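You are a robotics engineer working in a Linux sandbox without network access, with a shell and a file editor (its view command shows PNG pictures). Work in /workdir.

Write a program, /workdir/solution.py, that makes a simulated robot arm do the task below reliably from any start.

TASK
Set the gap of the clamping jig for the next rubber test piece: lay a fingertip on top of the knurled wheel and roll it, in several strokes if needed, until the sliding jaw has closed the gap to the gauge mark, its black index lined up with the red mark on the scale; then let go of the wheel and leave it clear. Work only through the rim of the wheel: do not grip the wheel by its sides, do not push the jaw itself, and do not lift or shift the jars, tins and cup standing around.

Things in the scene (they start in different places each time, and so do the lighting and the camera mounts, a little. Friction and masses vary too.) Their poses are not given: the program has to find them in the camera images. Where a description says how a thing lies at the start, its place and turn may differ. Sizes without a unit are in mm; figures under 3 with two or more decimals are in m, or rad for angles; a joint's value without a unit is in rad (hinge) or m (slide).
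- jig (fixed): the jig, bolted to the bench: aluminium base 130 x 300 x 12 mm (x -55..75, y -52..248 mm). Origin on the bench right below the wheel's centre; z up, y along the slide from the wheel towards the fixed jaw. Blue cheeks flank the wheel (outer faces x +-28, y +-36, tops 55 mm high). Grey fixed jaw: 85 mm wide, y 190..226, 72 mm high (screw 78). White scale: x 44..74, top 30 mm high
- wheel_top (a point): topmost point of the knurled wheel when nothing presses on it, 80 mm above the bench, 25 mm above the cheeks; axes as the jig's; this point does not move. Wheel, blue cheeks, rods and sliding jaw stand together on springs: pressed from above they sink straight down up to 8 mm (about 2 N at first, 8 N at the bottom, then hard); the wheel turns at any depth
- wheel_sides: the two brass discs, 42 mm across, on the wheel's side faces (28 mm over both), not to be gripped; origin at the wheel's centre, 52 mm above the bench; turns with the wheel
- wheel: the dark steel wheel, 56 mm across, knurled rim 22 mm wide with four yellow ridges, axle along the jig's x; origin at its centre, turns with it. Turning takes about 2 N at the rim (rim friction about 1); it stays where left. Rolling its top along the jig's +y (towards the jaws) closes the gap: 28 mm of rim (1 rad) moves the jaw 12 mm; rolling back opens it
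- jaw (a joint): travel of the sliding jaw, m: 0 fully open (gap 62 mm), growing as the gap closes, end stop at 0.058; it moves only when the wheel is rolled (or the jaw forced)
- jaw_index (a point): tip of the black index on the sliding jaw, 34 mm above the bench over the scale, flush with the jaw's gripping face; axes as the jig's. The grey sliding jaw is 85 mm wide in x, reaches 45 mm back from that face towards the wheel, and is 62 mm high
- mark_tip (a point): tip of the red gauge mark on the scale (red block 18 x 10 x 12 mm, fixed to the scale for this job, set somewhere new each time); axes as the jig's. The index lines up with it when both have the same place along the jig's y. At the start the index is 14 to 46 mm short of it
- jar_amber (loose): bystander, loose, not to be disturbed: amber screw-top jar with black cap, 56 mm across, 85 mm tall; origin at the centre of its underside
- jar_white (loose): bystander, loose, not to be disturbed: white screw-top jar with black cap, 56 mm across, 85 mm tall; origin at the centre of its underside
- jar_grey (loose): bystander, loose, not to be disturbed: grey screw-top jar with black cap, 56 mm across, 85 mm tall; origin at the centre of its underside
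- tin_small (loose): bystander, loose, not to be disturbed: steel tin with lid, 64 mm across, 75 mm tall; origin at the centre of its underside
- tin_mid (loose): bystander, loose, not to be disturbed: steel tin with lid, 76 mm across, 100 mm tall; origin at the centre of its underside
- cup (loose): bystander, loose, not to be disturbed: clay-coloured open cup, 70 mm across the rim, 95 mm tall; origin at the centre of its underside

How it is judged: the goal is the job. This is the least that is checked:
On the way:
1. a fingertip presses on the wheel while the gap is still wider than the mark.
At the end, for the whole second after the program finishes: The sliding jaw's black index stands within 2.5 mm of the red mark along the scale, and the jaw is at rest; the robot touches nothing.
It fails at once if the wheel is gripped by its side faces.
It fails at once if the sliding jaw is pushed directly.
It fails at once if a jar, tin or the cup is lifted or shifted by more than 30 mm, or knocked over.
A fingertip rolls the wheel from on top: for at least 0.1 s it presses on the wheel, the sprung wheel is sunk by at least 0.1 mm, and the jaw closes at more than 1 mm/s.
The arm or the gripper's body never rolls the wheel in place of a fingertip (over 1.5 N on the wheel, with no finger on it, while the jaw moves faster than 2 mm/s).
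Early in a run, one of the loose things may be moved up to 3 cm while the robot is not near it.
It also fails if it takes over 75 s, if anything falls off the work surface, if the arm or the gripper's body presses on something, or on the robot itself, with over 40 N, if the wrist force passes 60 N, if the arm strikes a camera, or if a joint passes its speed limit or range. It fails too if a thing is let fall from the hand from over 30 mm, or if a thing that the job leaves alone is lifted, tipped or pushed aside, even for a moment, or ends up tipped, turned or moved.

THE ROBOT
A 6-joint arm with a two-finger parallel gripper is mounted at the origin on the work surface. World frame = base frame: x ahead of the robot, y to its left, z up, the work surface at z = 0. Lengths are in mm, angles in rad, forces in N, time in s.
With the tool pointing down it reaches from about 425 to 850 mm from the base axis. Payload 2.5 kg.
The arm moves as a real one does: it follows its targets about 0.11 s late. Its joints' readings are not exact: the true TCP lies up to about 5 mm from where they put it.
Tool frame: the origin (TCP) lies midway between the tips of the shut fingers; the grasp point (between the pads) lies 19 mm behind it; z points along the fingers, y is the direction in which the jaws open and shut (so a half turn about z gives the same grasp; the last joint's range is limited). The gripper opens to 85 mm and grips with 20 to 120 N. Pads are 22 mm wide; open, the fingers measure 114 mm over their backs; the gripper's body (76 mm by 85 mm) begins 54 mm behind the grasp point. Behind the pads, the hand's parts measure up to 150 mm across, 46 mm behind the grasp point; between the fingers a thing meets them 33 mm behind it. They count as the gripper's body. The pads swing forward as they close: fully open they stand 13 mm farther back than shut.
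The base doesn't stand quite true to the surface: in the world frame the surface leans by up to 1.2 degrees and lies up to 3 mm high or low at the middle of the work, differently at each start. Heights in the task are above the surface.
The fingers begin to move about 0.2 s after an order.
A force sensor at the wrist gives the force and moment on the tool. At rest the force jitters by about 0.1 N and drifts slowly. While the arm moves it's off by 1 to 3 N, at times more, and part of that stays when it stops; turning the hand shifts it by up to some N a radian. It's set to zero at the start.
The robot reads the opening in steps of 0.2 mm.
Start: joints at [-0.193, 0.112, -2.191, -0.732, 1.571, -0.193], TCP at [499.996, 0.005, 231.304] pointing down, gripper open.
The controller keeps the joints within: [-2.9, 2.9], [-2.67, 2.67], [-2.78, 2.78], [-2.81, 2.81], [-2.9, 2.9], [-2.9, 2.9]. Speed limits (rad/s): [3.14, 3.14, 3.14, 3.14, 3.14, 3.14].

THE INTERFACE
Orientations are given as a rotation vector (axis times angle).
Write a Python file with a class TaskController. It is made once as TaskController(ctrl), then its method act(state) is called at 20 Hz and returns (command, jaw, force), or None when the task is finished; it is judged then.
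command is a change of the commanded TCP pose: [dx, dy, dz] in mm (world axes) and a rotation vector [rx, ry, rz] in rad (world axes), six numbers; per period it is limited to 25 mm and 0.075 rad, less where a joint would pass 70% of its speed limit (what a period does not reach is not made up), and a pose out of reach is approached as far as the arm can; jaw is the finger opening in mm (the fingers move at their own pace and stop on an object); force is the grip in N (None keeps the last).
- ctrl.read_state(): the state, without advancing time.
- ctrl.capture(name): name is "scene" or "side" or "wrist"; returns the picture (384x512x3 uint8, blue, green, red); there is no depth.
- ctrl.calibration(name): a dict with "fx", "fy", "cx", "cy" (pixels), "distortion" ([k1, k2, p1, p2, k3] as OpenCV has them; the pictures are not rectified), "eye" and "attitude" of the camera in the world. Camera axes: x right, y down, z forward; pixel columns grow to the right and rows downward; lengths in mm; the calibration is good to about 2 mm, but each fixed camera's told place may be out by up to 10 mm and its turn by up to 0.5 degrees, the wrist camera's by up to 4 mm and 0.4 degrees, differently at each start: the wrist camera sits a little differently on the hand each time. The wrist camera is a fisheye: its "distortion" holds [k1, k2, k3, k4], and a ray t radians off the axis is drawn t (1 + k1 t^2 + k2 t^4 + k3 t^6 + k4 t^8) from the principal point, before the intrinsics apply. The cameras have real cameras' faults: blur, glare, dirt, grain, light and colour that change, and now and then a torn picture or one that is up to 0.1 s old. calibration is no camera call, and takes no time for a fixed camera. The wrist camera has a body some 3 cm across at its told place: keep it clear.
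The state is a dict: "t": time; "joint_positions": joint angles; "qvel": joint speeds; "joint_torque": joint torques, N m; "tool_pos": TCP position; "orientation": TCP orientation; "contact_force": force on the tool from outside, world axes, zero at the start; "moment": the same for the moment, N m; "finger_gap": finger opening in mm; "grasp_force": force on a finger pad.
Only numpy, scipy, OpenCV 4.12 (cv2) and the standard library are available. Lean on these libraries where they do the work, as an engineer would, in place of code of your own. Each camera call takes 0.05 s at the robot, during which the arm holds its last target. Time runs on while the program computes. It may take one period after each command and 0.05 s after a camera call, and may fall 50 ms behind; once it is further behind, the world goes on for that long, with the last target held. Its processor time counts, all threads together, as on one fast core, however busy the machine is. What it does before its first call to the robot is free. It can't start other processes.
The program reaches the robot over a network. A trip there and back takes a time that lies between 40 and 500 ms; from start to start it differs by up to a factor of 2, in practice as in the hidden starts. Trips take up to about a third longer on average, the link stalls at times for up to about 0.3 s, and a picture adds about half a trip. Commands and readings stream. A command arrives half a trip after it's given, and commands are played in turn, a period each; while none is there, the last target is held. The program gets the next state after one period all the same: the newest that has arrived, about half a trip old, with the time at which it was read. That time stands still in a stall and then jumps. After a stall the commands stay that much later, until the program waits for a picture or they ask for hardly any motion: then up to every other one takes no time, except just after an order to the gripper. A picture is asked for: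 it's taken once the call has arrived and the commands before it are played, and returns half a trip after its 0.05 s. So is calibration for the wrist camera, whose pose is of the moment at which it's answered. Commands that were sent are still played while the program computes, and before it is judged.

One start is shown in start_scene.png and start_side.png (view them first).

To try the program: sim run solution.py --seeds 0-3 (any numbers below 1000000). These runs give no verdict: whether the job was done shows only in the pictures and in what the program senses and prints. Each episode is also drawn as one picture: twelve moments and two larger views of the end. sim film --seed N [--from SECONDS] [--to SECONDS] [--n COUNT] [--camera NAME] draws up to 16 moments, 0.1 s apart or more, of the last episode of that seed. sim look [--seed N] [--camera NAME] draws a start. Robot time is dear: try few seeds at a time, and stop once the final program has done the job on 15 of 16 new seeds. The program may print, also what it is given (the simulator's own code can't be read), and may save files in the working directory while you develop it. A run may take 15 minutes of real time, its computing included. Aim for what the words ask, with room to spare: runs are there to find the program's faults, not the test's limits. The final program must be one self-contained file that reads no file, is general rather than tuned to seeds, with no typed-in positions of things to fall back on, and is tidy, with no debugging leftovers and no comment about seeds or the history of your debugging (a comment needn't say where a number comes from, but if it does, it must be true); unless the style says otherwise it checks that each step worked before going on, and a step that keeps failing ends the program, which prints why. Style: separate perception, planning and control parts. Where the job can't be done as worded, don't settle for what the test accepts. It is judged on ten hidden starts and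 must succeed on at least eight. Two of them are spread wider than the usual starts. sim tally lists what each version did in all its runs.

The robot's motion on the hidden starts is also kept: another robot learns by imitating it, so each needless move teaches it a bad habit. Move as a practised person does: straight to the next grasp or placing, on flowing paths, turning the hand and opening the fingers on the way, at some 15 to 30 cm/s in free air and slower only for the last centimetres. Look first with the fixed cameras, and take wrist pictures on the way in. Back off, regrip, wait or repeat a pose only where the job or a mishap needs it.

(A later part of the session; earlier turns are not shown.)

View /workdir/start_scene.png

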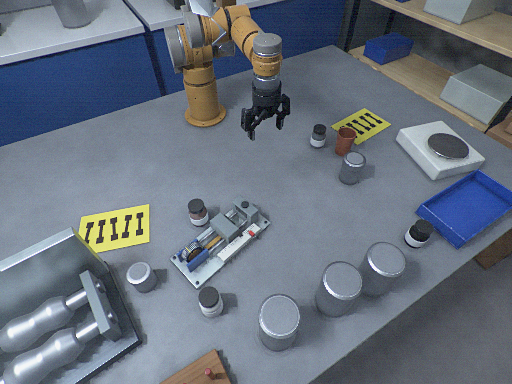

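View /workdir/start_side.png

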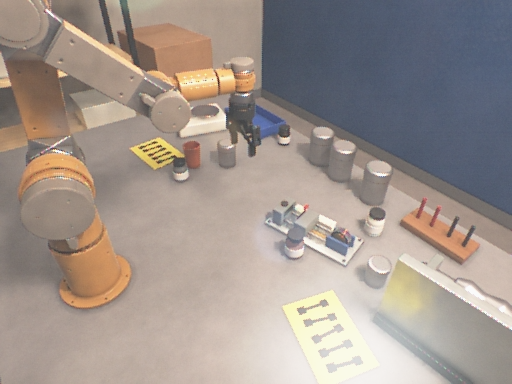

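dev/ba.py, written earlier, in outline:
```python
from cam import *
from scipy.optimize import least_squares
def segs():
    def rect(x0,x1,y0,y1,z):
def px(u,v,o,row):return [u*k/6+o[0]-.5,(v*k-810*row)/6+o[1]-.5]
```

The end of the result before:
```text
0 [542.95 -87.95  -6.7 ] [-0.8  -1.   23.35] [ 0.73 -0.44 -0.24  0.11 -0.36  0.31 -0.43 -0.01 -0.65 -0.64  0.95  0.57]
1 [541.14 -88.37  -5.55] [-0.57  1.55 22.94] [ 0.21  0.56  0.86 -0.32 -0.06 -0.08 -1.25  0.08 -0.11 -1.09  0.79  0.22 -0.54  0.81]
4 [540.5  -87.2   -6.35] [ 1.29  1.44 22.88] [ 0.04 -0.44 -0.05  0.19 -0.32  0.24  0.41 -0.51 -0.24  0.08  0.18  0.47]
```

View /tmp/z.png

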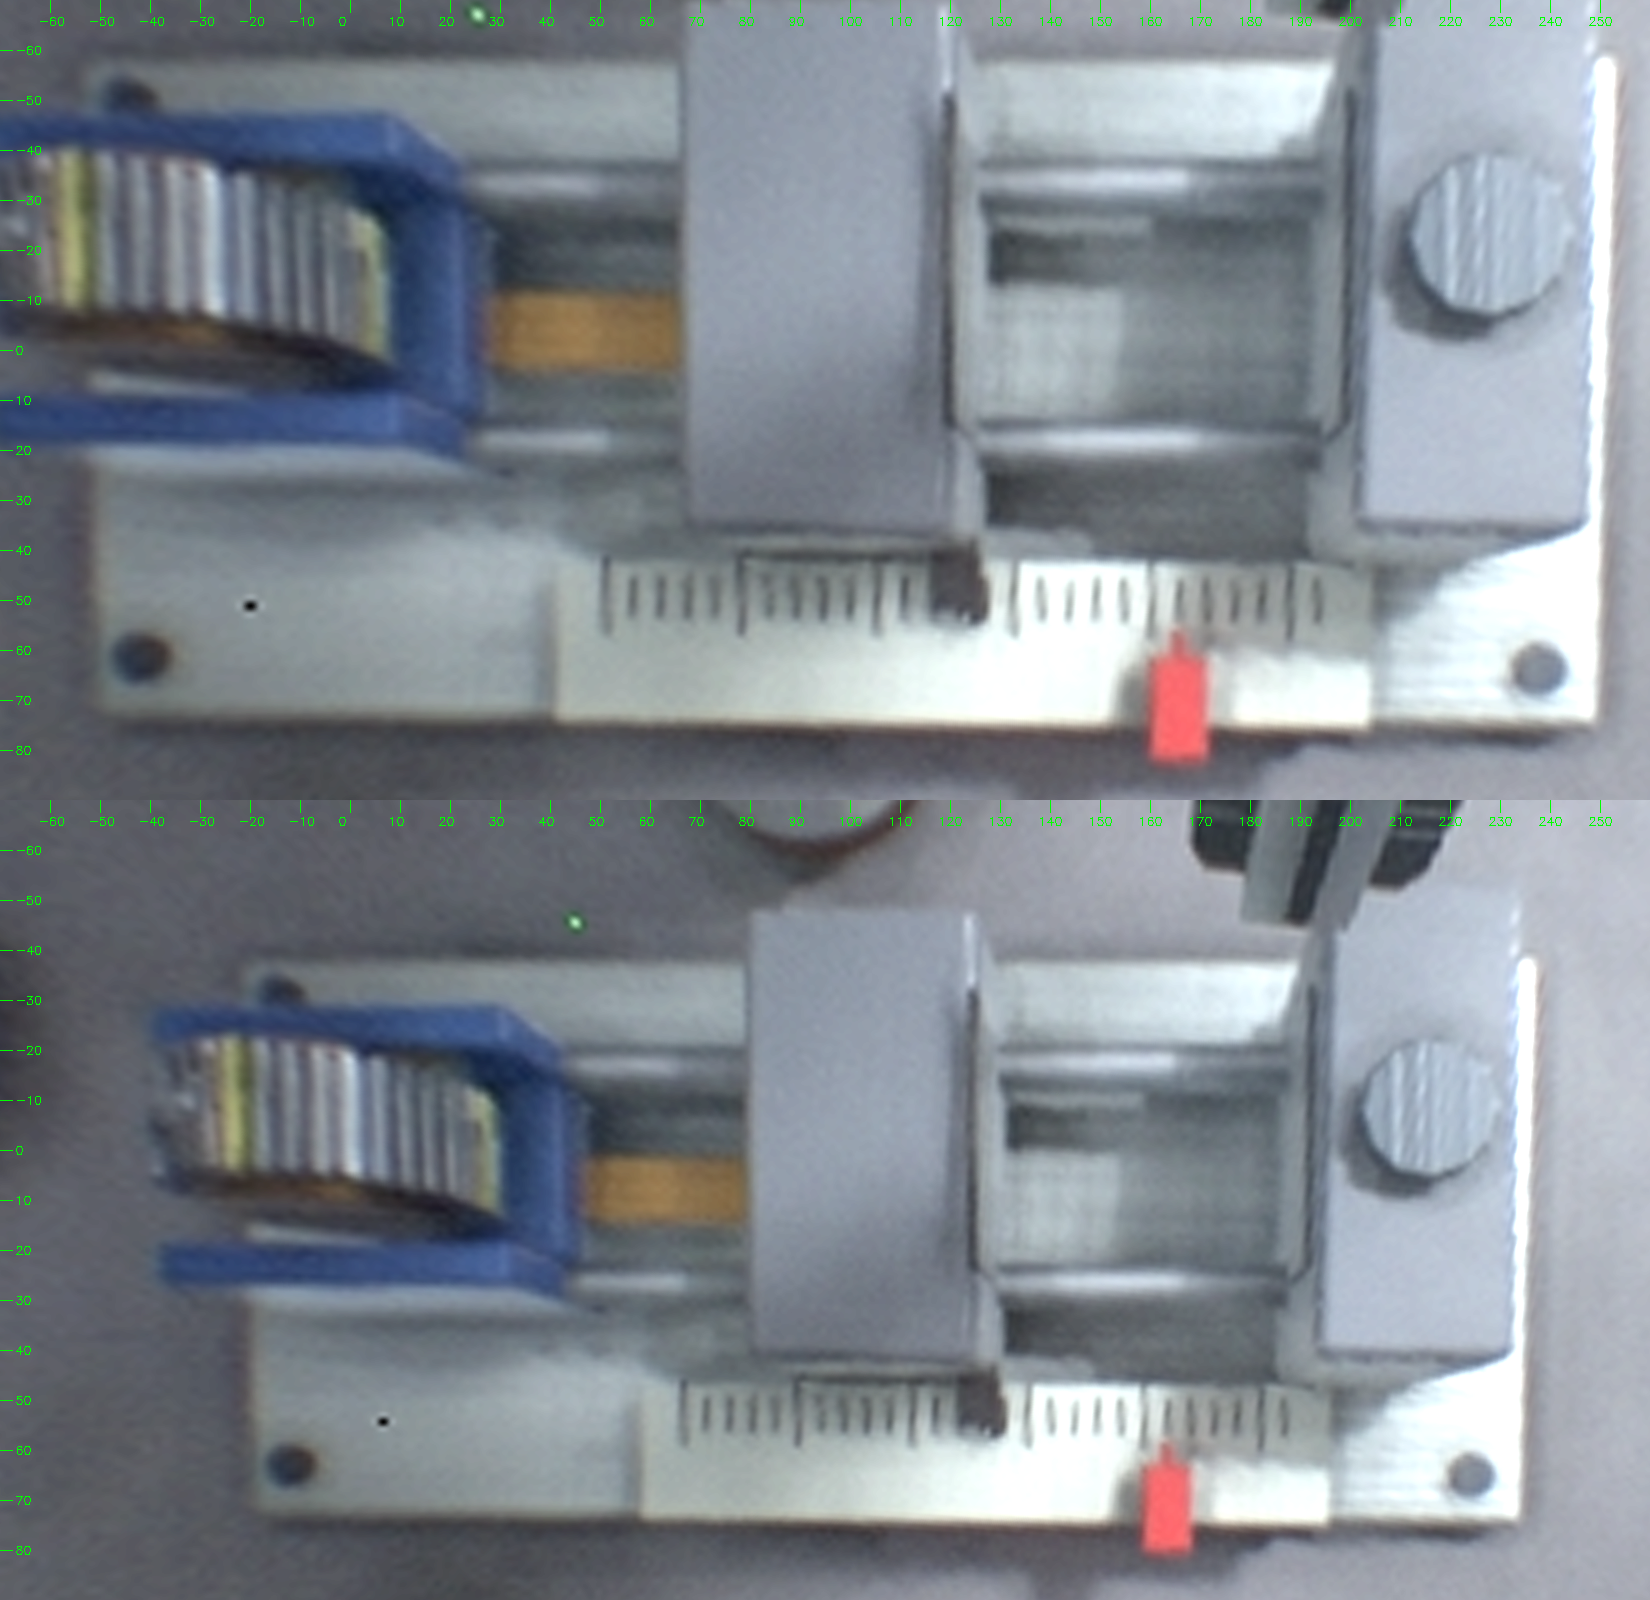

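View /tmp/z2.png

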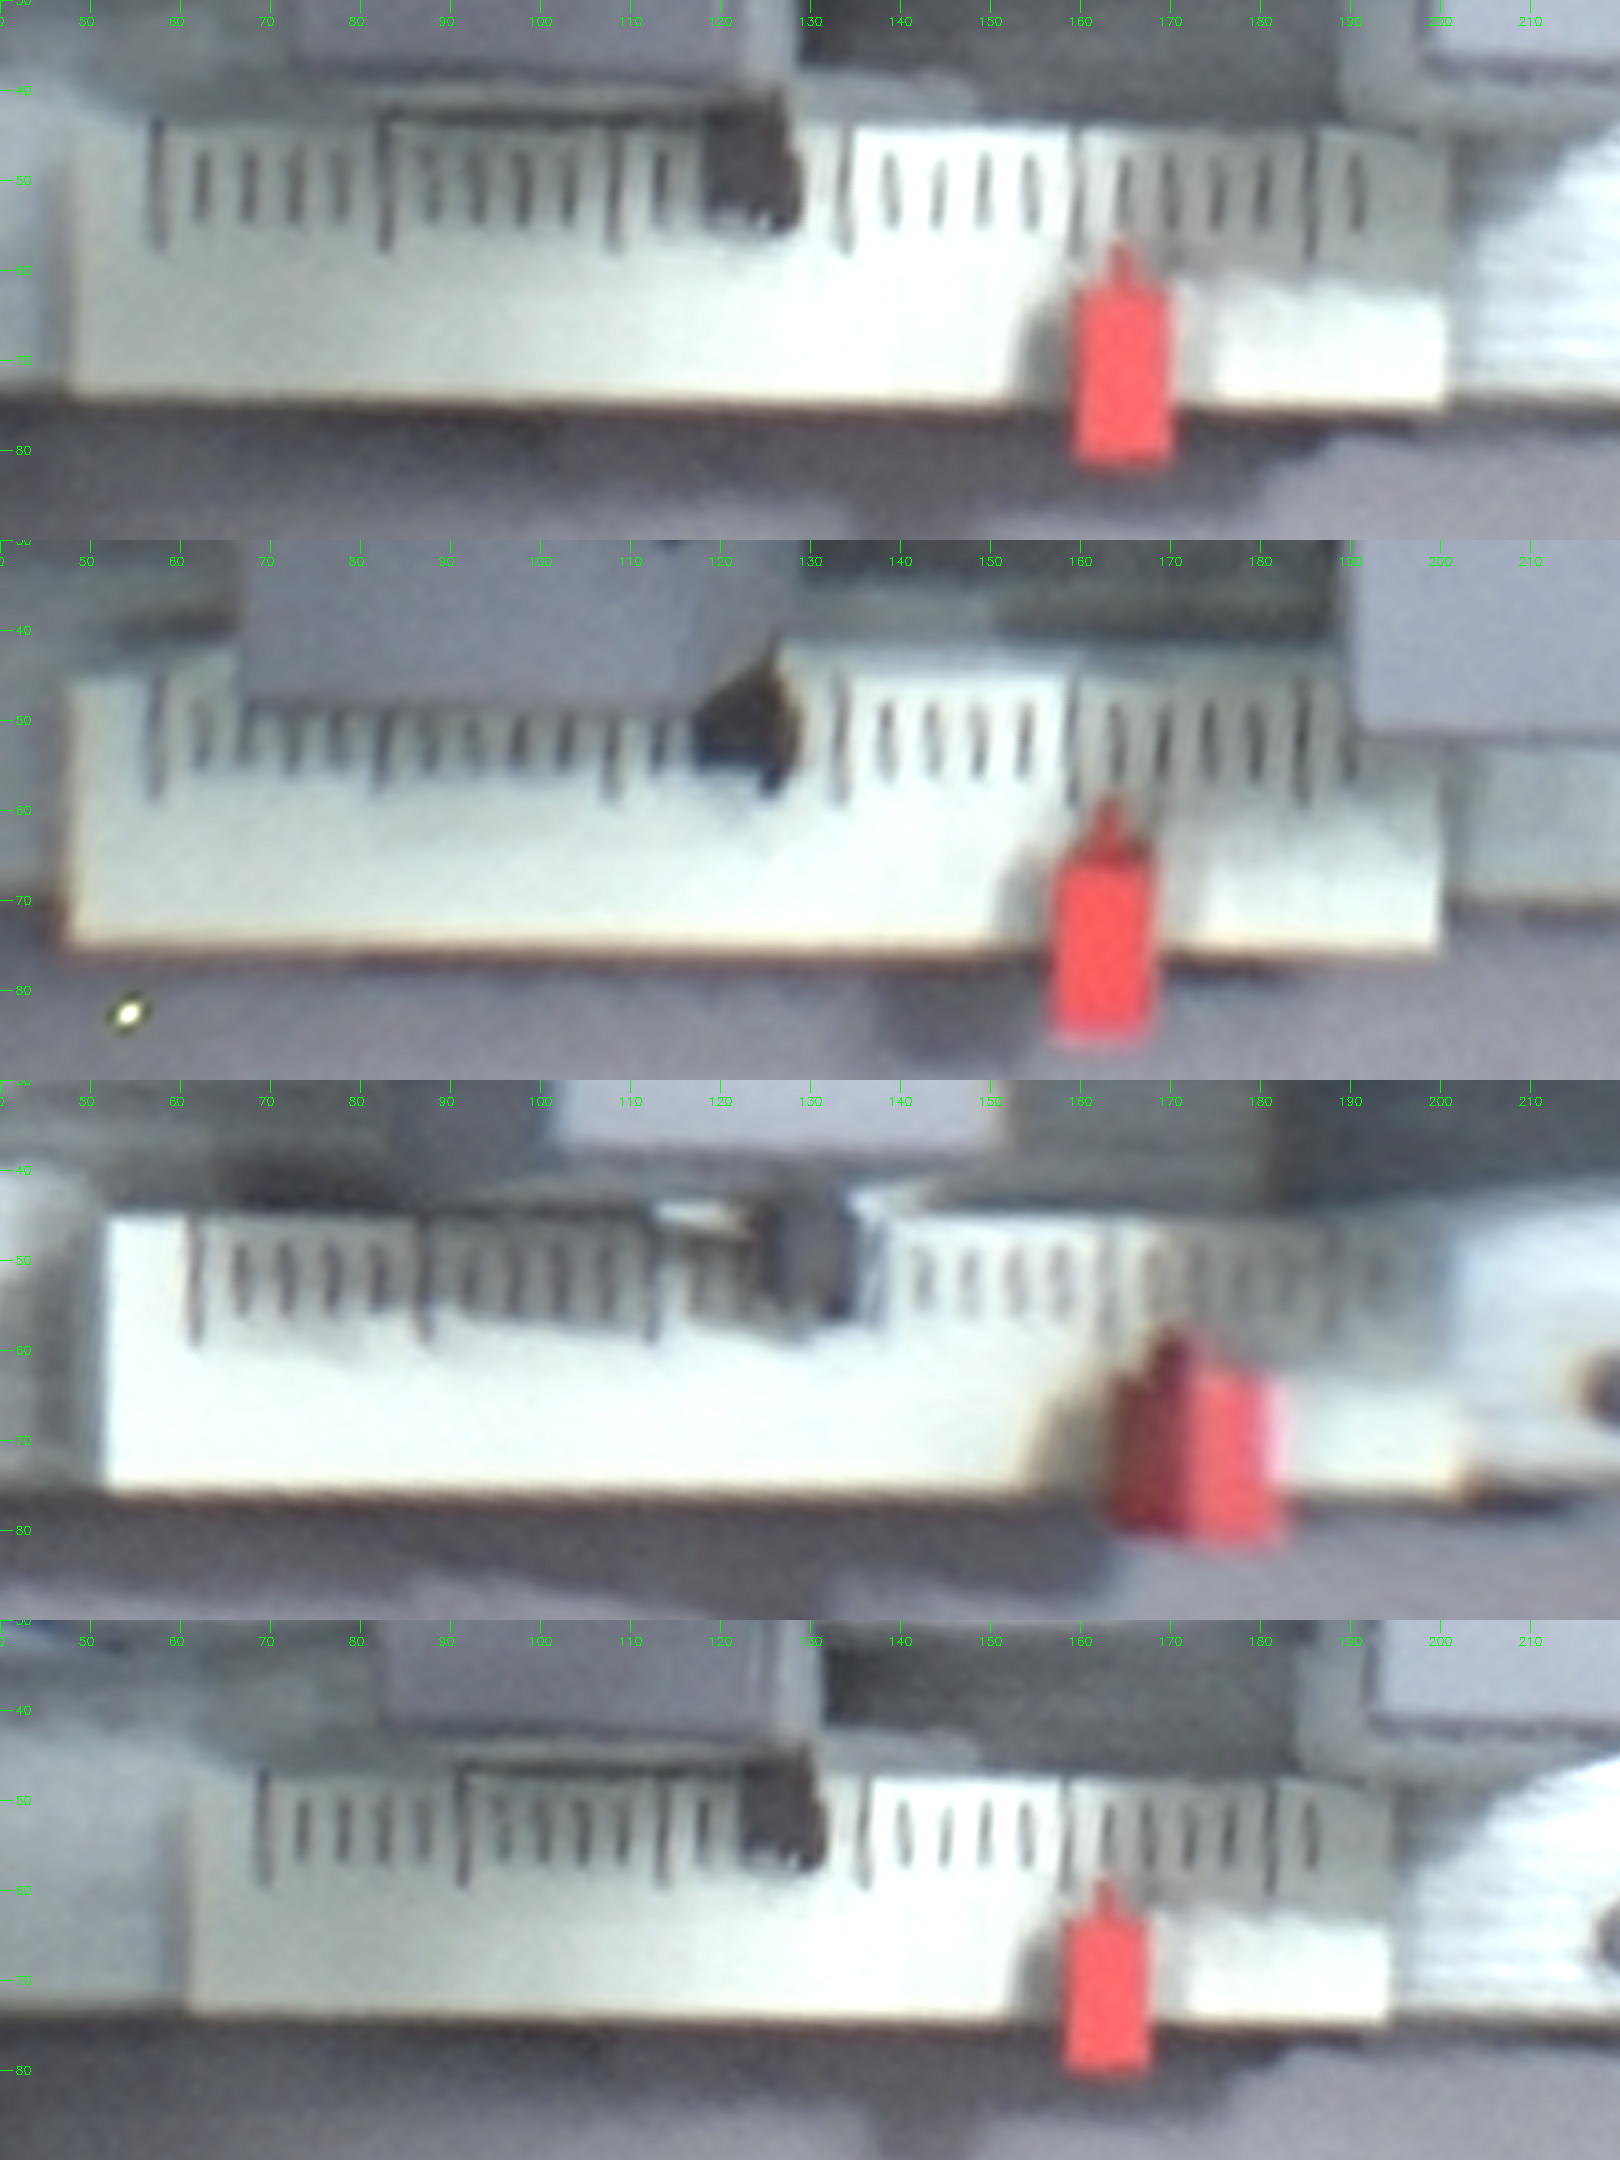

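```bash
cd /workdir/dev; cat > ba2.py <<'E'
from ba import *
import sys
D0=dict(bx0=-55,bx1=75,by0=-52,by1=248,bz=12,ci=20,co=28,cy0=-36,cy1=36,cz=55,sx0=44,sx1=74,sy0=50,sy1=200,sz=30,fx=42.5,fy0=190,fy1=226,fz=72,jx=42.5,jb=83,jf=128,jz=62,mx0=62,mx1=80,my=164,mz=42,
 ox0=-45,ox1=65,oy0=-42,oy1=238,oz=14,orad=5,ky=208,kz=78,kr=12,t0=60,ix=55,iy0=120,iy1=128,iz=37,F=0,K1=0,CX=0,CY=0)
def model(D):
    g=type('o',(),D)
    boxes=dict(base=(g.bx0,g.bx1,g.by0,g.by1,0,g.bz),c1=(g.ci,g.co,g.cy0,g.cy1,12,g.cz),c2=(-g.co,-g.ci,g.cy0,g.cy1,12,g.cz),scale=(g.sx0,g.sx1,g.sy0,g.sy1,12,g.sz),
     fix=(-g.fx,g.fx,g.fy0,g.fy1,12,g.fz),jaw=(-g.jx,g.jx,g.jb,g.jf,16,g.jz),mark=(g.mx0,g.mx1,g.my-5,g.my+5,30,g.mz),idx=(42.5,g.ix,g.iy0,g.iy1,31,g.iz))
    P=[];Tn=[];L=[]
    def seg(a,b,n,l):
        a=np.array(a,float);b=np.array(b,float);u=(np.arange(n)+1)/(n+1)
        P.append(a+u[:,None]*(b-a));Tn.append(np.tile((b-a)/np.linalg.norm(b-a),(n,1)));L.extend([l]*n)
    N=dict(base=(20,45),c1=(1,14),c2=(1,14),scale=(6,25),fix=(16,7),jaw=(16,8),mark=(5,2),idx=(3,2))
    for k,(x0,x1,y0,y1,z0,z1) in boxes.items():
        for j,y in enumerate((y0,y1)):seg((x0,y,z1),(x1,y,z1),N[k][0],k+'y%d'%j)
        for j,x in enumerate((x0,x1)):seg((x,y0,z1),(x,y1,z1),N[k][1],k+'x%d'%j)
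    def circ(x,y,z,r,n,l):
        a=np.arange(n)*2*np.pi/n;P.append(np.c_[x+r*np.cos(a),y+r*np.sin(a),np.full(n,z)]);Tn.append(np.c_[-np.sin(a),np.cos(a),0*a]);L.extend([l]*n)
    for x in(g.ox0,g.ox1):
        for y in(g.oy0,g.oy1):circ(x,y,g.oz,g.orad,10,'bolt')
    circ(0,g.ky,g.kz,g.kr,16,'knob')
    B=list(boxes.values())+[(-14,14,-26,26,24,72),(-11,11,-18,18,24,80)]
    return np.vstack(P),np.vstack(Tn),np.array(L),np.array(B,float)
def visible(P,eye,B):
    dv=eye-P;dv/=np.linalg.norm(dv,axis=1)[:,None];o=P+dv*1.5
    a=(B[None,:,0::2]+.3-o[:,None])/dv[:,None];b=(B[None,:,1::2]-.3-o[:,None])/dv[:,None]
    n=np.minimum(a,b).max(2);f=np.maximum(a,b).min(2)
    return ~((f>n)&(f>0)).any(1)
def pj(cal,t,P,D):
    c=dict(cal);c['fx']*=1+D['F']/100;c['fy']*=1+D['F']/100;c['cx']+=D['CX'];c['cy']+=D['CY'];c['distortion']=c['distortion']+[D['K1']/100,0,0,0]
    return proj(c,Rot.from_rotvec(t[3:]).apply(P)+t[:3])
def search(img,uv,n,reach):
    s=np.arange(-reach-1,reach+1.01,.25);t=np.c_[-n[:,1],n[:,0]]
    pr=sum(cv2.remap(img,((uv+k*t)[:,None]+s[None,:,None]*n[:,None]).astype('f4'),None,cv2.INTER_CUBIC) for k in(-1,0,1))/3
    g=np.linalg.norm((pr[:,6:]-pr[:,:-6])*[.5,1,.5],axis=2);s=s[3:-3]
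    i=(g*np.exp(-.5*(s/reach)**2)).argmax(1);ok=(i>0)&(i<len(s)-1);i=np.clip(i,1,len(s)-2);r=np.arange(len(i))
    a,b,c=g[r,i-1],g[r,i],g[r,i+1];sub=np.clip(.5*(a-c)/np.minimum(a-2*b+c,-1e-6),-2,2)
    return s[i]+.25*sub,b*ok
views=[(p[0],p[1]) for p in pics[:5]]+[pics[7][:2],pics[9][:2],d['wrist']]
Ts=[T[0].copy() for v in views]
for t in Ts:t[:3]=[541.5,-88,-6];t[3:]=[0,0,.4]
D=dict(D0)
def go(free,reach,sig=None):
    global D
    P,Tn,L,B=model(D);M=[]
    for (im,cal),t in zip(views,Ts):
        eye=Rot.from_rotvec(t[3:]).inv().apply(cal['eye']-t[:3]);uv=pj(cal,t,P,D);e=pj(cal,t,P+Tn,D)-uv;e/=np.linalg.norm(e,axis=1)[:,None];n=np.c_[-e[:,1],e[:,0]]
        o,g=search(im.astype('f4'),uv,n,reach);v=visible(P,eye,B)&(g>5)&~((uv[:,1]>220)&(abs(uv[:,0]-235)<25))&(uv[:,1]<250)
        M.append((v,n[v],uv[v]+o[v,None]*n[v]))
    def f(x):
        d=dict(D);d.update(zip(free,x));P=model(d)[0];ts=x[len(free):].reshape(-1,6)
        return np.concatenate([((pj(c,t,P[v],d)-q)*n).sum(1) for (im,c),t,(v,n,q) in zip(views,ts,M)]+[[(d[k]-D0[k])*.1 for k in free]])
    r=least_squares(f,np.r_[[D[k] for k in free],np.ravel(Ts)],loss='cauchy',f_scale=reach/5,x_scale='jac',max_nfev=15)
    D.update(zip(free,r.x));Ts[:]=list(r.x[len(free):].reshape(-1,6));print('med',np.median(abs(r.fun)),{k:round(float(D[k]),2) for k in free})
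    return M,r
for r in(6,4,3,2):go(['jb','jf','my'],r)
fr='ci sy0 sy1 jb jf my mx0 mx1 ox0 ox1 oy0 oy1 oz orad ky kr ix iy0 iy1 iz'.split()
for r in(3,2,2):go(fr,r)
for t in Ts:print(t[:3],t[3:]*57.3)
for r in(2,2):go(fr+['F','K1','CX','CY'],r)
for t in Ts:print(t[:3],t[3:]*57.3)
for r in(2,2):M,_=go(fr+['F','K1','CX','CY']+'co cy0 cy1 cz sx0 sx1 sz fx fy0 fy1 jx jz mz kz'.split(),r)
for t in Ts:print(t[:3],t[3:]*57.3)
out=[]
for i in(0,4,6):
    im,cal=views[i];P=model(D)[0];uv=pj(cal,Ts[i],P[M[i][0]],D);o=(uv.min(0)-8).astype(int)
    a=cv2.resize(np.clip(im[o[1]:o[1]+130,o[0]:o[0]+270]*1.9,0,255).astype('u1'),None,fx=6,fy=6,interpolation=cv2.INTER_CUBIC)
    for u,q in zip(uv,M[i][2]):
        cv2.circle(a,tuple(((u-o+.5)*6).astype(int)),2,(0,255,0),-1);cv2.circle(a,tuple(((q-o+.5)*6).astype(int)),1,(0,0,255),-1)
    out.append(a)
cv2.imwrite('/tmp/z.png',cv2.vconcat(out))
E
time python3 ba2.py
```

View /tmp/z.png

```text
0 [542.95 -87.95  -6.7 ] [-0.8  -1.   23.35] [ 0.73 -0.44 -0.24  0.11 -0.36  0.31 -0.43 -0.01 -0.65 -0.64  0.95  0.57]
1 [541.14 -88.37  -5.55] [-0.57  1.55 22.94] [ 0.21  0.56  0.86 -0.32 -0.06 -0.08 -1.25  0.08 -0.11 -1.09  0.79  0.22 -0.54  0.81]
4 [540.5  -87.2   -6.35] [ 1.29  1.44 22.88] [ 0.04 -0.44 -0.05  0.19 -0.32  0.24  0.41 -0.51 -0.24  0.08  0.18  0.47]
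med 0.5703185978579378 {'jb': 84.82, 'jf': 126.96, 'my': 164.54}
med 0.45686223364429107 {'jb': 84.82, 'jf': 127.28, 'my': 164.92}
med 0.42123867507157536 {'jb': 84.9, 'jf': 127.37, 'my': 165.01}
med 0.38964987541467194 {'jb': 85.09, 'jf': 127.19, 'my': 165.08}
med 0.327933605672754 {'ci': 19.12, 'sy0': 49.54, 'sy1': 200.2, 'jb': 85.09, 'jf': 127.5, 'my': 165.1, 'mx0': 61.36, 'mx1': 78.89, 'ox0': -46.0, 'ox1': 63.21, 'oy0': -42.14, 'oy1': 235.85, 'oz': 13.48, 'orad': 4.85, 'ky': 209.14, 'kr': 11.5, 'ix': 55.91, 'iy0': 119.69, 'iy1': 129.83, 'iz': 34.86}
med 0.3045914381555333 {'ci': 18.98, 'sy0': 49.72, 'sy1': 200.32, 'jb': 85.48, 'jf': 127.46, 'my': 165.31, 'mx0': 61.4, 'mx1': 78.85, 'ox0': -46.11, 'ox1': 63.12, 'oy0': -41.99, 'oy1': 235.83, 'oz': 13.63, 'orad': 4.98, 'ky': 209.38, 'kr': 11.46, 'ix': 56.14, 'iy0': 119.58, 'iy1': 130.48, 'iz': 34.09}
med 0.29757622762038344 {'ci': 18.96, 'sy0': 49.75, 'sy1': 200.34, 'jb': 85.54, 'jf': 127.47, 'my': 165.34, 'mx0': 61.44, 'mx1': 78.87, 'ox0': -46.17, 'ox1': 63.12, 'oy0': -41.97, 'oy1': 235.83, 'oz': 13.69, 'orad': 4.98, 'ky': 209.44, 'kr': 11.47, 'ix': 56.22, 'iy0': 119.49, 'iy1': 130.66, 'iz': 33.82}
[541.19 -88.14  -4.65] [ 0.34  0.91 22.8 ]
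[541.57 -88.37  -5.6 ] [ 0.36  0.81 22.71]
[542.08 -86.61  -5.64] [ 0.82  0.65 22.79]
[542.19 -85.14  -4.68] [ 0.84  0.92 22.87]
[541.26 -85.68  -3.45] [ 0.62  1.19 22.79]
[541.4  -85.88  -2.91] [ 0.58  1.12 22.78]
[541.14 -85.59  -3.41] [ 0.61  1.33 22.78]
[540.97 -85.5   -6.22] [ 0.34  0.96 22.82]
med 0.293011439990171 {'ci': 18.96, 'sy0': 50.14, 'sy1': 200.26, 'jb': 85.74, 'jf': 127.5, 'my': 165.21, 'mx0': 61.42, 'mx1': 78.83, 'ox0': -45.71, 'ox1': 63.8, 'oy0': -41.88, 'oy1': 235.64, 'oz': 14.08, 'orad': 5.01, 'ky': 209.08, 'kr': 11.42, 'ix': 56.14, 'iy0': 119.32, 'iy1': 130.87, 'iz': 33.66, 'F': -2.68, 'K1': 0.94, 'CX': 0.98, 'CY': 4.43}
med 0.2820017976074894 {'ci': 19.01, 'sy0': 50.24, 'sy1': 200.18, 'jb': 85.81, 'jf': 127.47, 'my': 165.14, 'mx0': 61.42, 'mx1': 78.86, 'ox0': -45.54, 'ox1': 64.01, 'oy0': -41.76, 'oy1': 235.52, 'oz': 14.11, 'orad': 5.0, 'ky': 208.9, 'kr': 11.41, 'ix': 56.14, 'iy0': 119.17, 'iy1': 130.89, 'iz': 33.53, 'F': -3.15, 'K1': 1.02, 'CX': 1.39, 'CY': 5.92}
[551.27 -83.38   1.36] [ 0.68 -0.69 23.07]
[552.21 -83.41   1.8 ] [ 0.64 -0.97 23.15]
[551.57 -82.02   0.98] [ 1.4  -0.91 22.75]
[551.44 -80.59   2.28] [ 1.81 -0.7  22.35]
[549.51 -81.08   0.81] [ 1.76 -0.22 22.18]
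[548.41 -81.86   0.37] [ 1.68 -0.27 22.15]
[548.9  -81.22   0.45] [ 1.8  -0.18 22.12]
[554.95 -83.21   2.6 ] [ 0.55 -0.59 22.65]
med 0.23820591361581445 {'ci': 19.13, 'sy0': 50.37, 'sy1': 201.05, 'jb': 86.31, 'jf': 128.58, 'my': 166.35, 'mx0': 61.93, 'mx1': 79.5, 'ox0': -45.77, 'ox1': 63.87, 'oy0': -41.66, 'oy1': 236.06, 'oz': 14.1, 'orad': 5.0, 'ky': 211.19, 'kr': 11.44, 'ix': 56.74, 'iy0': 119.73, 'iy1': 131.75, 'iz': 34.23, 'F': 2.62, 'K1': -0.34, 'CX': 2.05, 'CY': 7.75, 'co': 27.82, 'cy0': -37.41, 'cy1': 35.07, 'cz': 55.63, 'sx0': 44.3, 'sx1': 74.58, 'sz': 30.83, 'fx': 41.36, 'fy0': 193.89, 'fy1': 228.39, 'jx': 42.85, 'jz': 63.15, 'mz': 42.95, 'kz': 78.22}
med 0.2283282063877799 {'ci': 19.2, 'sy0': 50.27, 'sy1': 201.06, 'jb': 86.16, 'jf': 128.58, 'my': 166.48, 'mx0': 62.13, 'mx1': 79.76, 'ox0': -45.97, 'ox1': 63.8, 'oy0': -41.68, 'oy1': 236.16, 'oz': 14.01, 'orad': 4.99, 'ky': 211.44, 'kr': 11.48, 'ix': 56.95, 'iy0': 119.7, 'iy1': 131.82, 'iz': 34.55, 'F': 4.83, 'K1': -0.99, 'CX': 2.82, 'CY': 7.83, 'co': 27.9, 'cy0': -37.82, 'cy1': 34.85, 'cz': 55.9, 'sx0': 44.43, 'sx1': 74.75, 'sz': 31.26, 'fx': 41.49, 'fy0': 194.87, 'fy1': 228.75, 'jx': 42.84, 'jz': 64.07, 'mz': 43.43, 'kz': 78.76}
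[546.01 -83.1  -24.89] [ 2.22 -0.57 22.78]
[546.73 -83.19 -24.79] [ 2.61  0.06 22.85]
[546.86 -81.77 -21.79] [ 1.76 -0.25 22.68]
[547.19 -80.36 -18.84] [ 0.87 -0.14 22.57]
[545.75 -81.08 -19.43] [ 0.7  -0.76 22.46]
[545.13 -81.84 -17.62] [ 0.67 -0.81 22.39]
[545.32 -81.19 -18.86] [ 0.72 -0.76 22.4 ]
[548.73 -81.13 -28.32] [ 0.78 -0.58 22.66]

real	0m11.325s
user	0m41.145s
sys	0m0.108s
```

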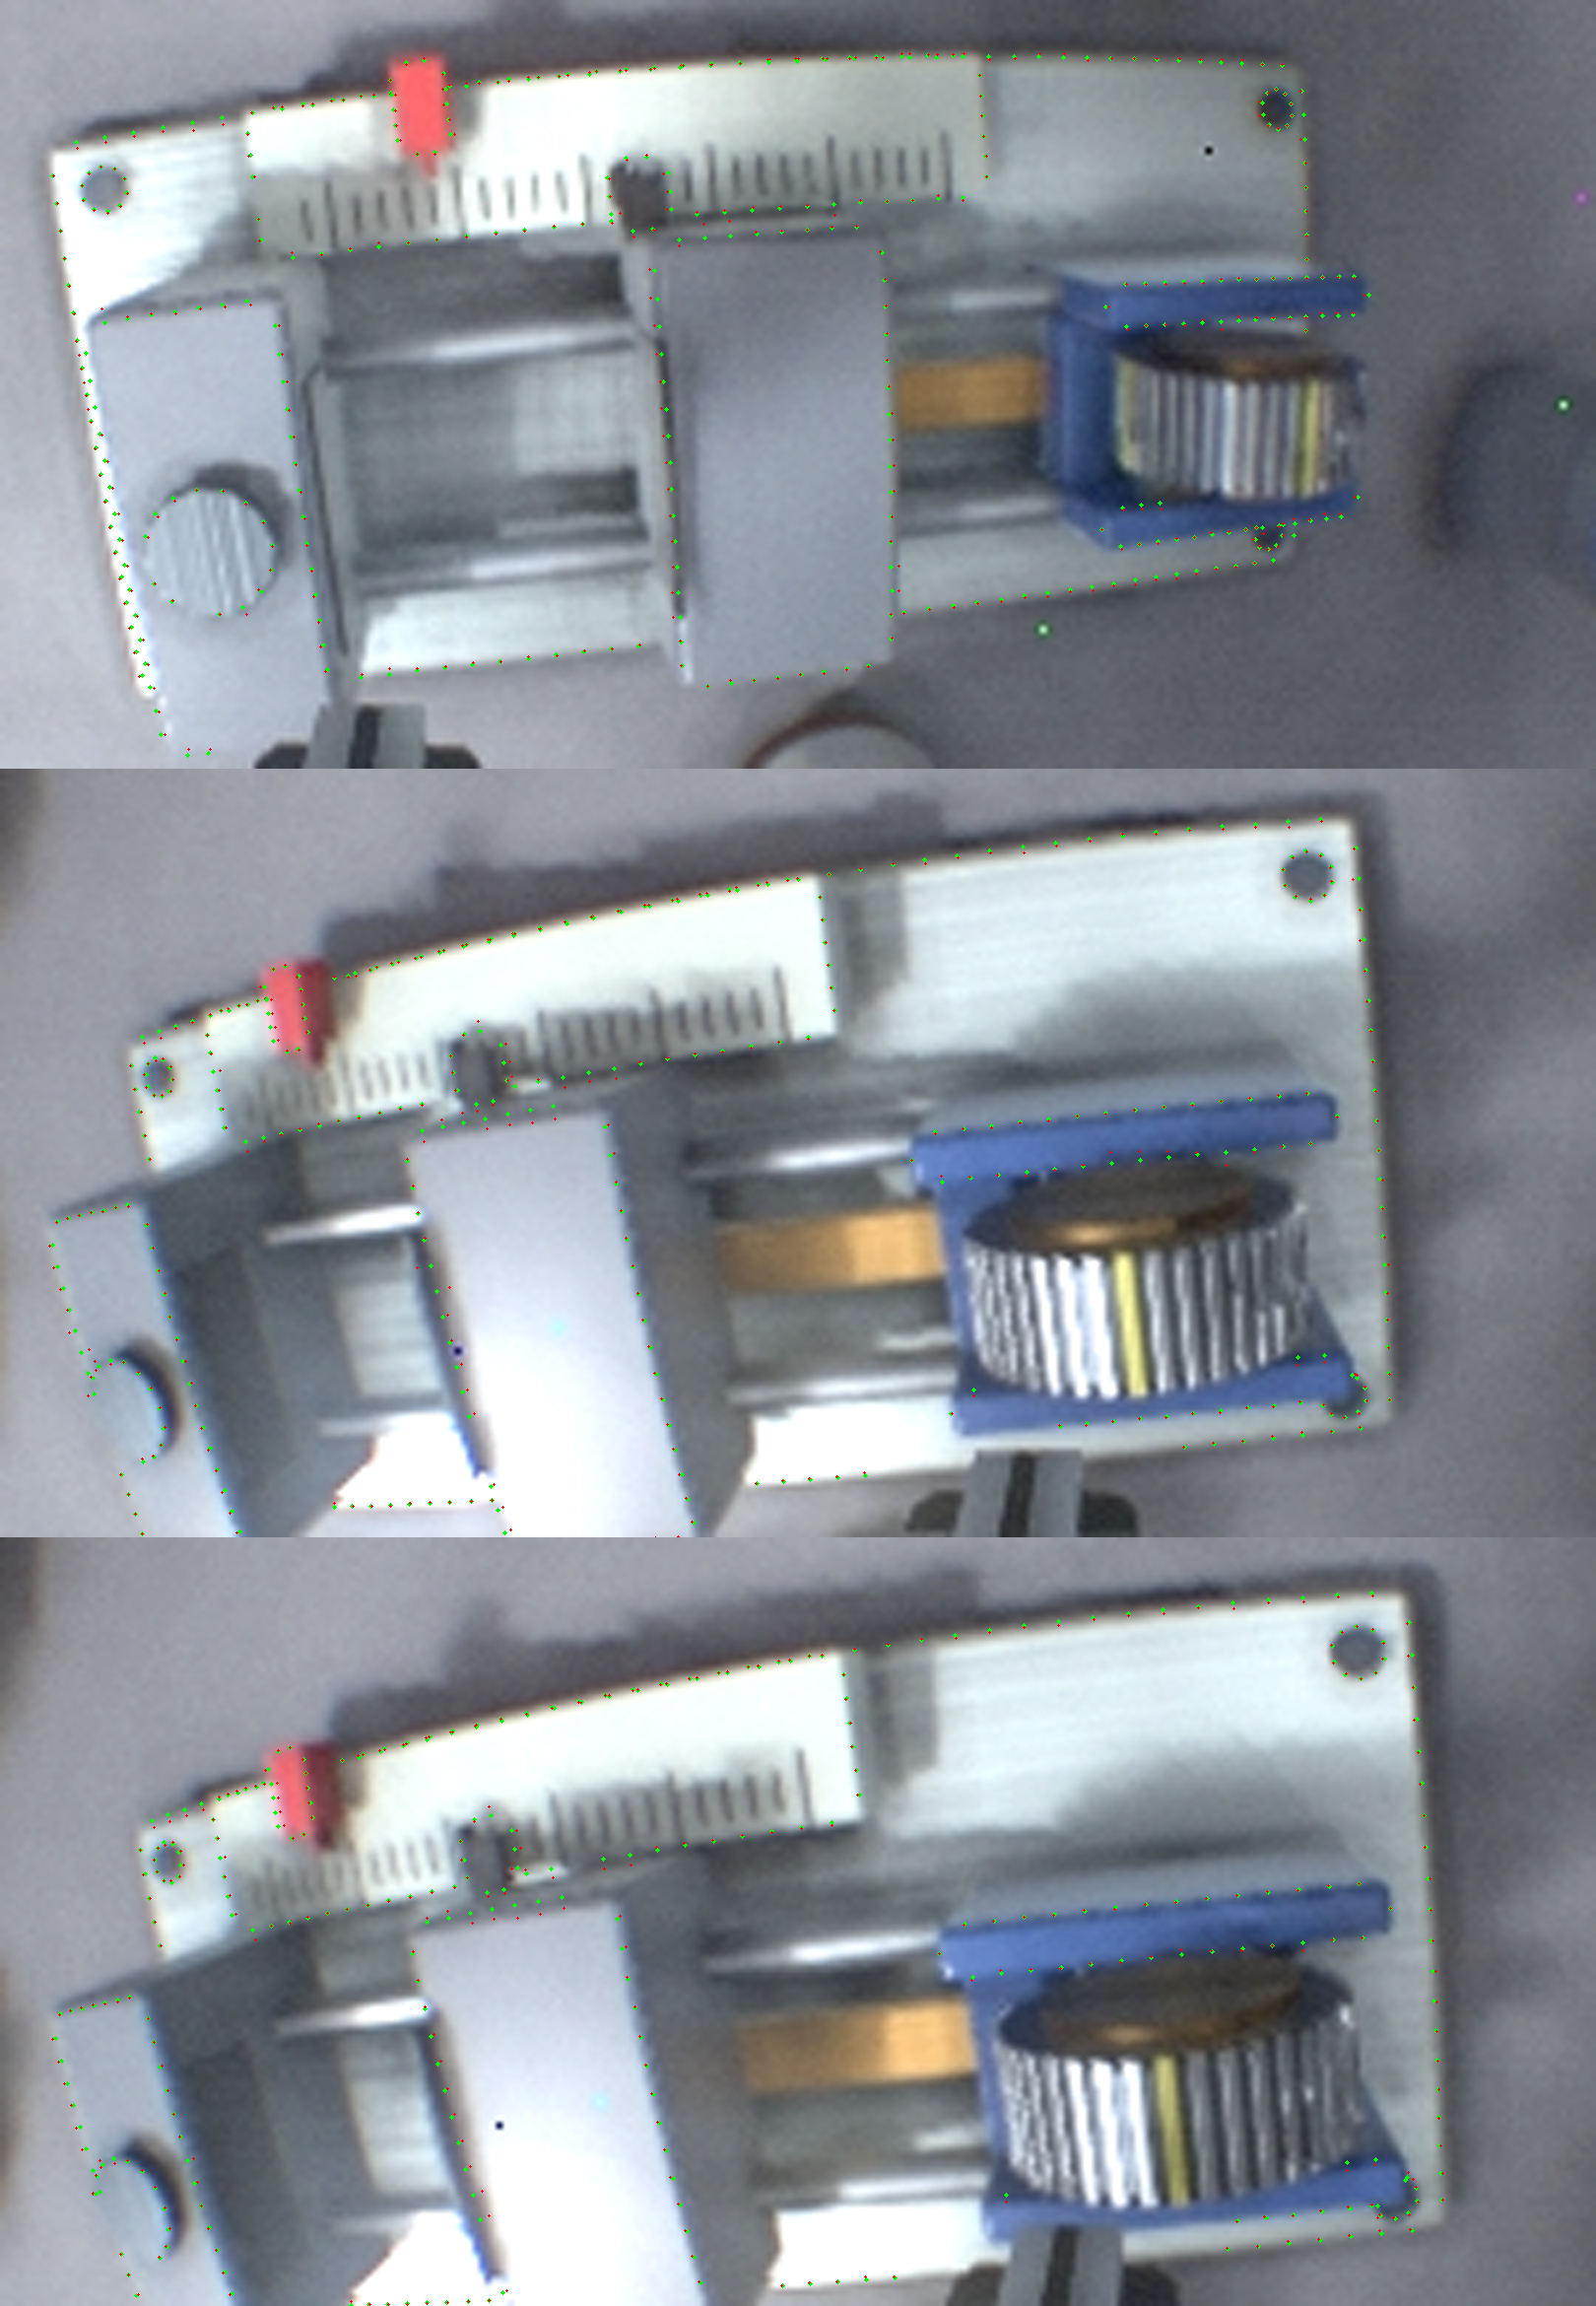

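```bash
cd /workdir/dev; python3 - <<'E'
s=open('ba2.py').read()
head=s[:s.index("for r in(6,4,3,2)")]
head=head.replace("search(im.astype('f4'),uv","search((im.astype('f4')/100)**GAM*100/GAM,uv")
open('ba3.py','w').write(head+'''
GAM=float(sys.argv[1])
D0.update(fy0=192,jb=85,jf=128,iy0=120,iy1=130,iz=35,ci=19,ox0=-45,ox1=65,oy0=-42,oy1=238,ky=209);D=dict(D0)
for r in(6,4,3,2):go(['jb','jf','my'],r)
fr='ci sy0 sy1 jb jf my mx0 mx1 ox0 ox1 oy0 oy1 oz orad ky kr ix iy0 iy1 iz fy0 fx jx'.split()
for r in(3,2,2):go(fr,r)
for r in(2,2):go(fr+'co cy0 cy1 cz sx0 sx1 sz fy1 jz mz kz'.split(),r)
for t in Ts:print(t[:3],t[3:]*57.3)
t=Ts[4].copy();Dk=dict(D)
for i in(5,6,7,8):
    views=[pics[i][:2]];Ts=[t.copy()];D=dict(Dk)
    for r in(4,3,2):go(['cz','jz'],r)
    print(i,Ts[0][:3])
''')
E
OMP_NUM_THREADS=1 python3 ba3.py 1 | grep -v "^[014] \[54.* \[.*\[" ;OMP_NUM_THREADS=1 python3 ba3.py 2.2 | sed -n 10,20p
```

```text
med 0.5042993933713841 {'jb': 85.26, 'jf': 127.42, 'my': 164.98}
med 0.4120741264615217 {'jb': 85.17, 'jf': 127.7, 'my': 165.33}
med 0.3915421016049314 {'jb': 85.21, 'jf': 127.73, 'my': 165.38}
med 0.3588545466185333 {'jb': 85.19, 'jf': 127.52, 'my': 165.44}
med 0.31843696126604626 {'ci': 19.02, 'sy0': 50.29, 'sy1': 200.95, 'jb': 86.08, 'jf': 128.52, 'my': 166.08, 'mx0': 61.32, 'mx1': 78.84, 'ox0': -46.04, 'ox1': 63.32, 'oy0': -41.8, 'oy1': 236.01, 'oz': 14.04, 'orad': 4.88, 'ky': 210.17, 'kr': 11.6, 'ix': 56.03, 'iy0': 120.34, 'iy1': 131.19, 'iz': 34.06, 'fy0': 193.22, 'fx': 41.88, 'jx': 42.02}
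med 0.27454268368803225 {'ci': 19.01, 'sy0': 50.34, 'sy1': 200.79, 'jb': 86.26, 'jf': 128.44, 'my': 166.07, 'mx0': 61.49, 'mx1': 78.93, 'ox0': -46.22, 'ox1': 63.17, 'oy0': -41.65, 'oy1': 235.89, 'oz': 14.03, 'orad': 4.99, 'ky': 210.35, 'kr': 11.57, 'ix': 56.25, 'iy0': 120.36, 'iy1': 131.08, 'iz': 34.26, 'fy0': 193.25, 'fx': 40.93, 'jx': 41.06}
med 0.27014139151495986 {'ci': 19.03, 'sy0': 50.29, 'sy1': 200.73, 'jb': 86.17, 'jf': 128.38, 'my': 166.01, 'mx0': 61.48, 'mx1': 78.94, 'ox0': -46.21, 'ox1': 63.16, 'oy0': -41.67, 'oy1': 235.85, 'oz': 14.06, 'orad': 4.99, 'ky': 210.24, 'kr': 11.53, 'ix': 56.27, 'iy0': 120.35, 'iy1': 131.14, 'iz': 34.1, 'fy0': 193.19, 'fx': 40.87, 'jx': 40.91}
med 0.23988943002613838 {'ci': 19.01, 'sy0': 50.23, 'sy1': 201.09, 'jb': 85.98, 'jf': 128.37, 'my': 166.1, 'mx0': 61.67, 'mx1': 79.18, 'ox0': -46.07, 'ox1': 63.25, 'oy0': -41.63, 'oy1': 236.04, 'oz': 14.47, 'orad': 4.99, 'ky': 210.07, 'kr': 11.52, 'ix': 56.44, 'iy0': 120.36, 'iy1': 131.31, 'iz': 34.16, 'fy0': 193.46, 'fx': 40.96, 'jx': 40.82, 'co': 27.67, 'cy0': -37.05, 'cy1': 35.44, 'cz': 54.96, 'sx0': 44.27, 'sx1': 74.39, 'sz': 29.99, 'fy1': 227.35, 'jz': 62.9, 'mz': 42.18, 'kz': 78.73}
med 0.2266701187200449 {'ci': 19.01, 'sy0': 50.29, 'sy1': 201.1, 'jb': 86.03, 'jf': 128.58, 'my': 166.16, 'mx0': 61.63, 'mx1': 79.17, 'ox0': -46.06, 'ox1': 63.27, 'oy0': -41.61, 'oy1': 236.02, 'oz': 14.49, 'orad': 4.98, 'ky': 210.11, 'kr': 11.55, 'ix': 56.44, 'iy0': 120.39, 'iy1': 131.3, 'iz': 34.22, 'fy0': 193.51, 'fx': 40.95, 'jx': 40.77, 'co': 27.67, 'cy0': -37.06, 'cy1': 35.33, 'cz': 54.94, 'sx0': 44.26, 'sx1': 74.37, 'sz': 29.97, 'fy1': 227.55, 'jz': 63.15, 'mz': 42.11, 'kz': 78.73}
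[541.21 -88.62  -5.42] [ 0.63  0.95 22.79]
[541.66 -88.85  -6.58] [ 1.03  0.87 22.83]
[542.11 -87.07  -6.14] [ 0.76  0.78 22.81]
[542.34 -85.52  -5.95] [ 0.98  0.87 22.91]
[541.22 -86.08  -4.55] [ 0.79  1.21 22.84]
[541.39 -86.28  -3.87] [ 0.64  1.16 22.82]
[541.11 -86.01  -4.47] [ 0.8   1.21 22.81]
[540.94 -85.95  -7.2 ] [ 0.56  0.88 22.82]
med 0.30930053449864536 {'cz': 53.65, 'jz': 62.72}
med 0.29290907316330517 {'cz': 53.28, 'jz': 62.08}
med 0.2834494953618056 {'cz': 52.89, 'jz': 61.46}
5 [541.41 -86.17  -3.91]
med 0.27973608795836025 {'cz': 54.76, 'jz': 63.22}
med 0.25591232088795496 {'cz': 54.6, 'jz': 63.3}
med 0.22683144689429383 {'cz': 54.52, 'jz': 63.13}
6 [541.51 -86.14  -3.47]
med 0.24565883007890227 {'cz': 54.75, 'jz': 63.89}
med 0.22855158255878344 {'cz': 54.66, 'jz': 63.7}
med 0.2107633152781582 {'cz': 54.64, 'jz': 63.4}
7 [541.35 -86.31  -3.87]
med 0.3043105035545487 {'cz': 55.0, 'jz': 62.89}
med 0.2756418568030563 {'cz': 54.85, 'jz': 62.74}
med 0.276757095056565 {'cz': 54.88, 'jz': 62.37}
8 [541.5  -85.84  -3.71]
med 0.26293263878530876 {'ci': 19.03, 'sy0': 50.01, 'sy1': 200.74, 'jb': 86.17, 'jf': 128.06, 'my': 166.19, 'mx0': 62.08, 'mx1': 79.34, 'ox0': -46.31, 'ox1': 63.27, 'oy0': -42.19, 'oy1': 236.05, 'oz': 14.12, 'orad': 5.22, 'ky': 210.59, 'kr': 11.48, 'ix': 56.82, 'iy0': 119.43, 'iy1': 131.42, 'iz': 33.02, 'fy0': 193.45, 'fx': 40.89, 'jx': 40.92}
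med 0.23423643524635585 {'ci': 19.05, 'sy0': 50.03, 'sy1': 201.24, 'jb': 85.96, 'jf': 128.0, 'my': 166.41, 'mx0': 62.27, 'mx1': 79.56, 'ox0': -46.27, 'ox1': 63.39, 'oy0': -42.19, 'oy1': 236.33, 'oz': 14.22, 'orad': 5.21, 'ky': 210.36, 'kr': 11.47, 'ix': 56.99, 'iy0': 119.48, 'iy1': 131.59, 'iz': 32.99, 'fy0': 193.73, 'fx': 41.05, 'jx': 40.86, 'co': 27.92, 'cy0': -37.77, 'cy1': 35.07, 'cz': 54.44, 'sx0': 44.62, 'sx1': 74.27, 'sz': 29.58, 'fy1': 227.48, 'jz': 62.83, 'mz': 41.84, 'kz': 78.74}
med 0.23145775010533437 {'ci': 19.02, 'sy0': 50.19, 'sy1': 201.48, 'jb': 86.17, 'jf': 128.25, 'my': 166.7, 'mx0': 62.34, 'mx1': 79.66, 'ox0': -46.24, 'ox1': 63.46, 'oy0': -42.13, 'oy1': 236.46, 'oz': 14.34, 'orad': 5.21, 'ky': 210.59, 'kr': 11.54, 'ix': 57.08, 'iy0': 119.67, 'iy1': 131.9, 'iz': 32.95, 'fy0': 194.11, 'fx': 41.08, 'jx': 40.88, 'co': 27.96, 'cy0': -37.78, 'cy1': 34.89, 'cz': 54.5, 'sx0': 44.7, 'sx1': 74.34, 'sz': 29.61, 'fy1': 227.94, 'jz': 62.96, 'mz': 41.77, 'kz': 78.88}
[540.95 -88.97  -6.48] [ 0.77  0.87 22.75]
[541.85 -88.89  -7.84] [ 1.21  0.64 22.8 ]
[542.24 -87.08  -7.02] [ 0.87  0.64 22.83]
[542.33 -85.14  -6.55] [ 0.94  0.74 22.91]
[540.88 -85.77  -5.1 ] [ 0.71  1.01 22.85]
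[541.09 -86.01  -4.26] [ 0.58  0.99 22.89]
[540.88 -85.64  -4.74] [ 0.69  0.98 22.85]
[540.77 -85.95  -8.43] [ 0.6   0.68 22.82]
```

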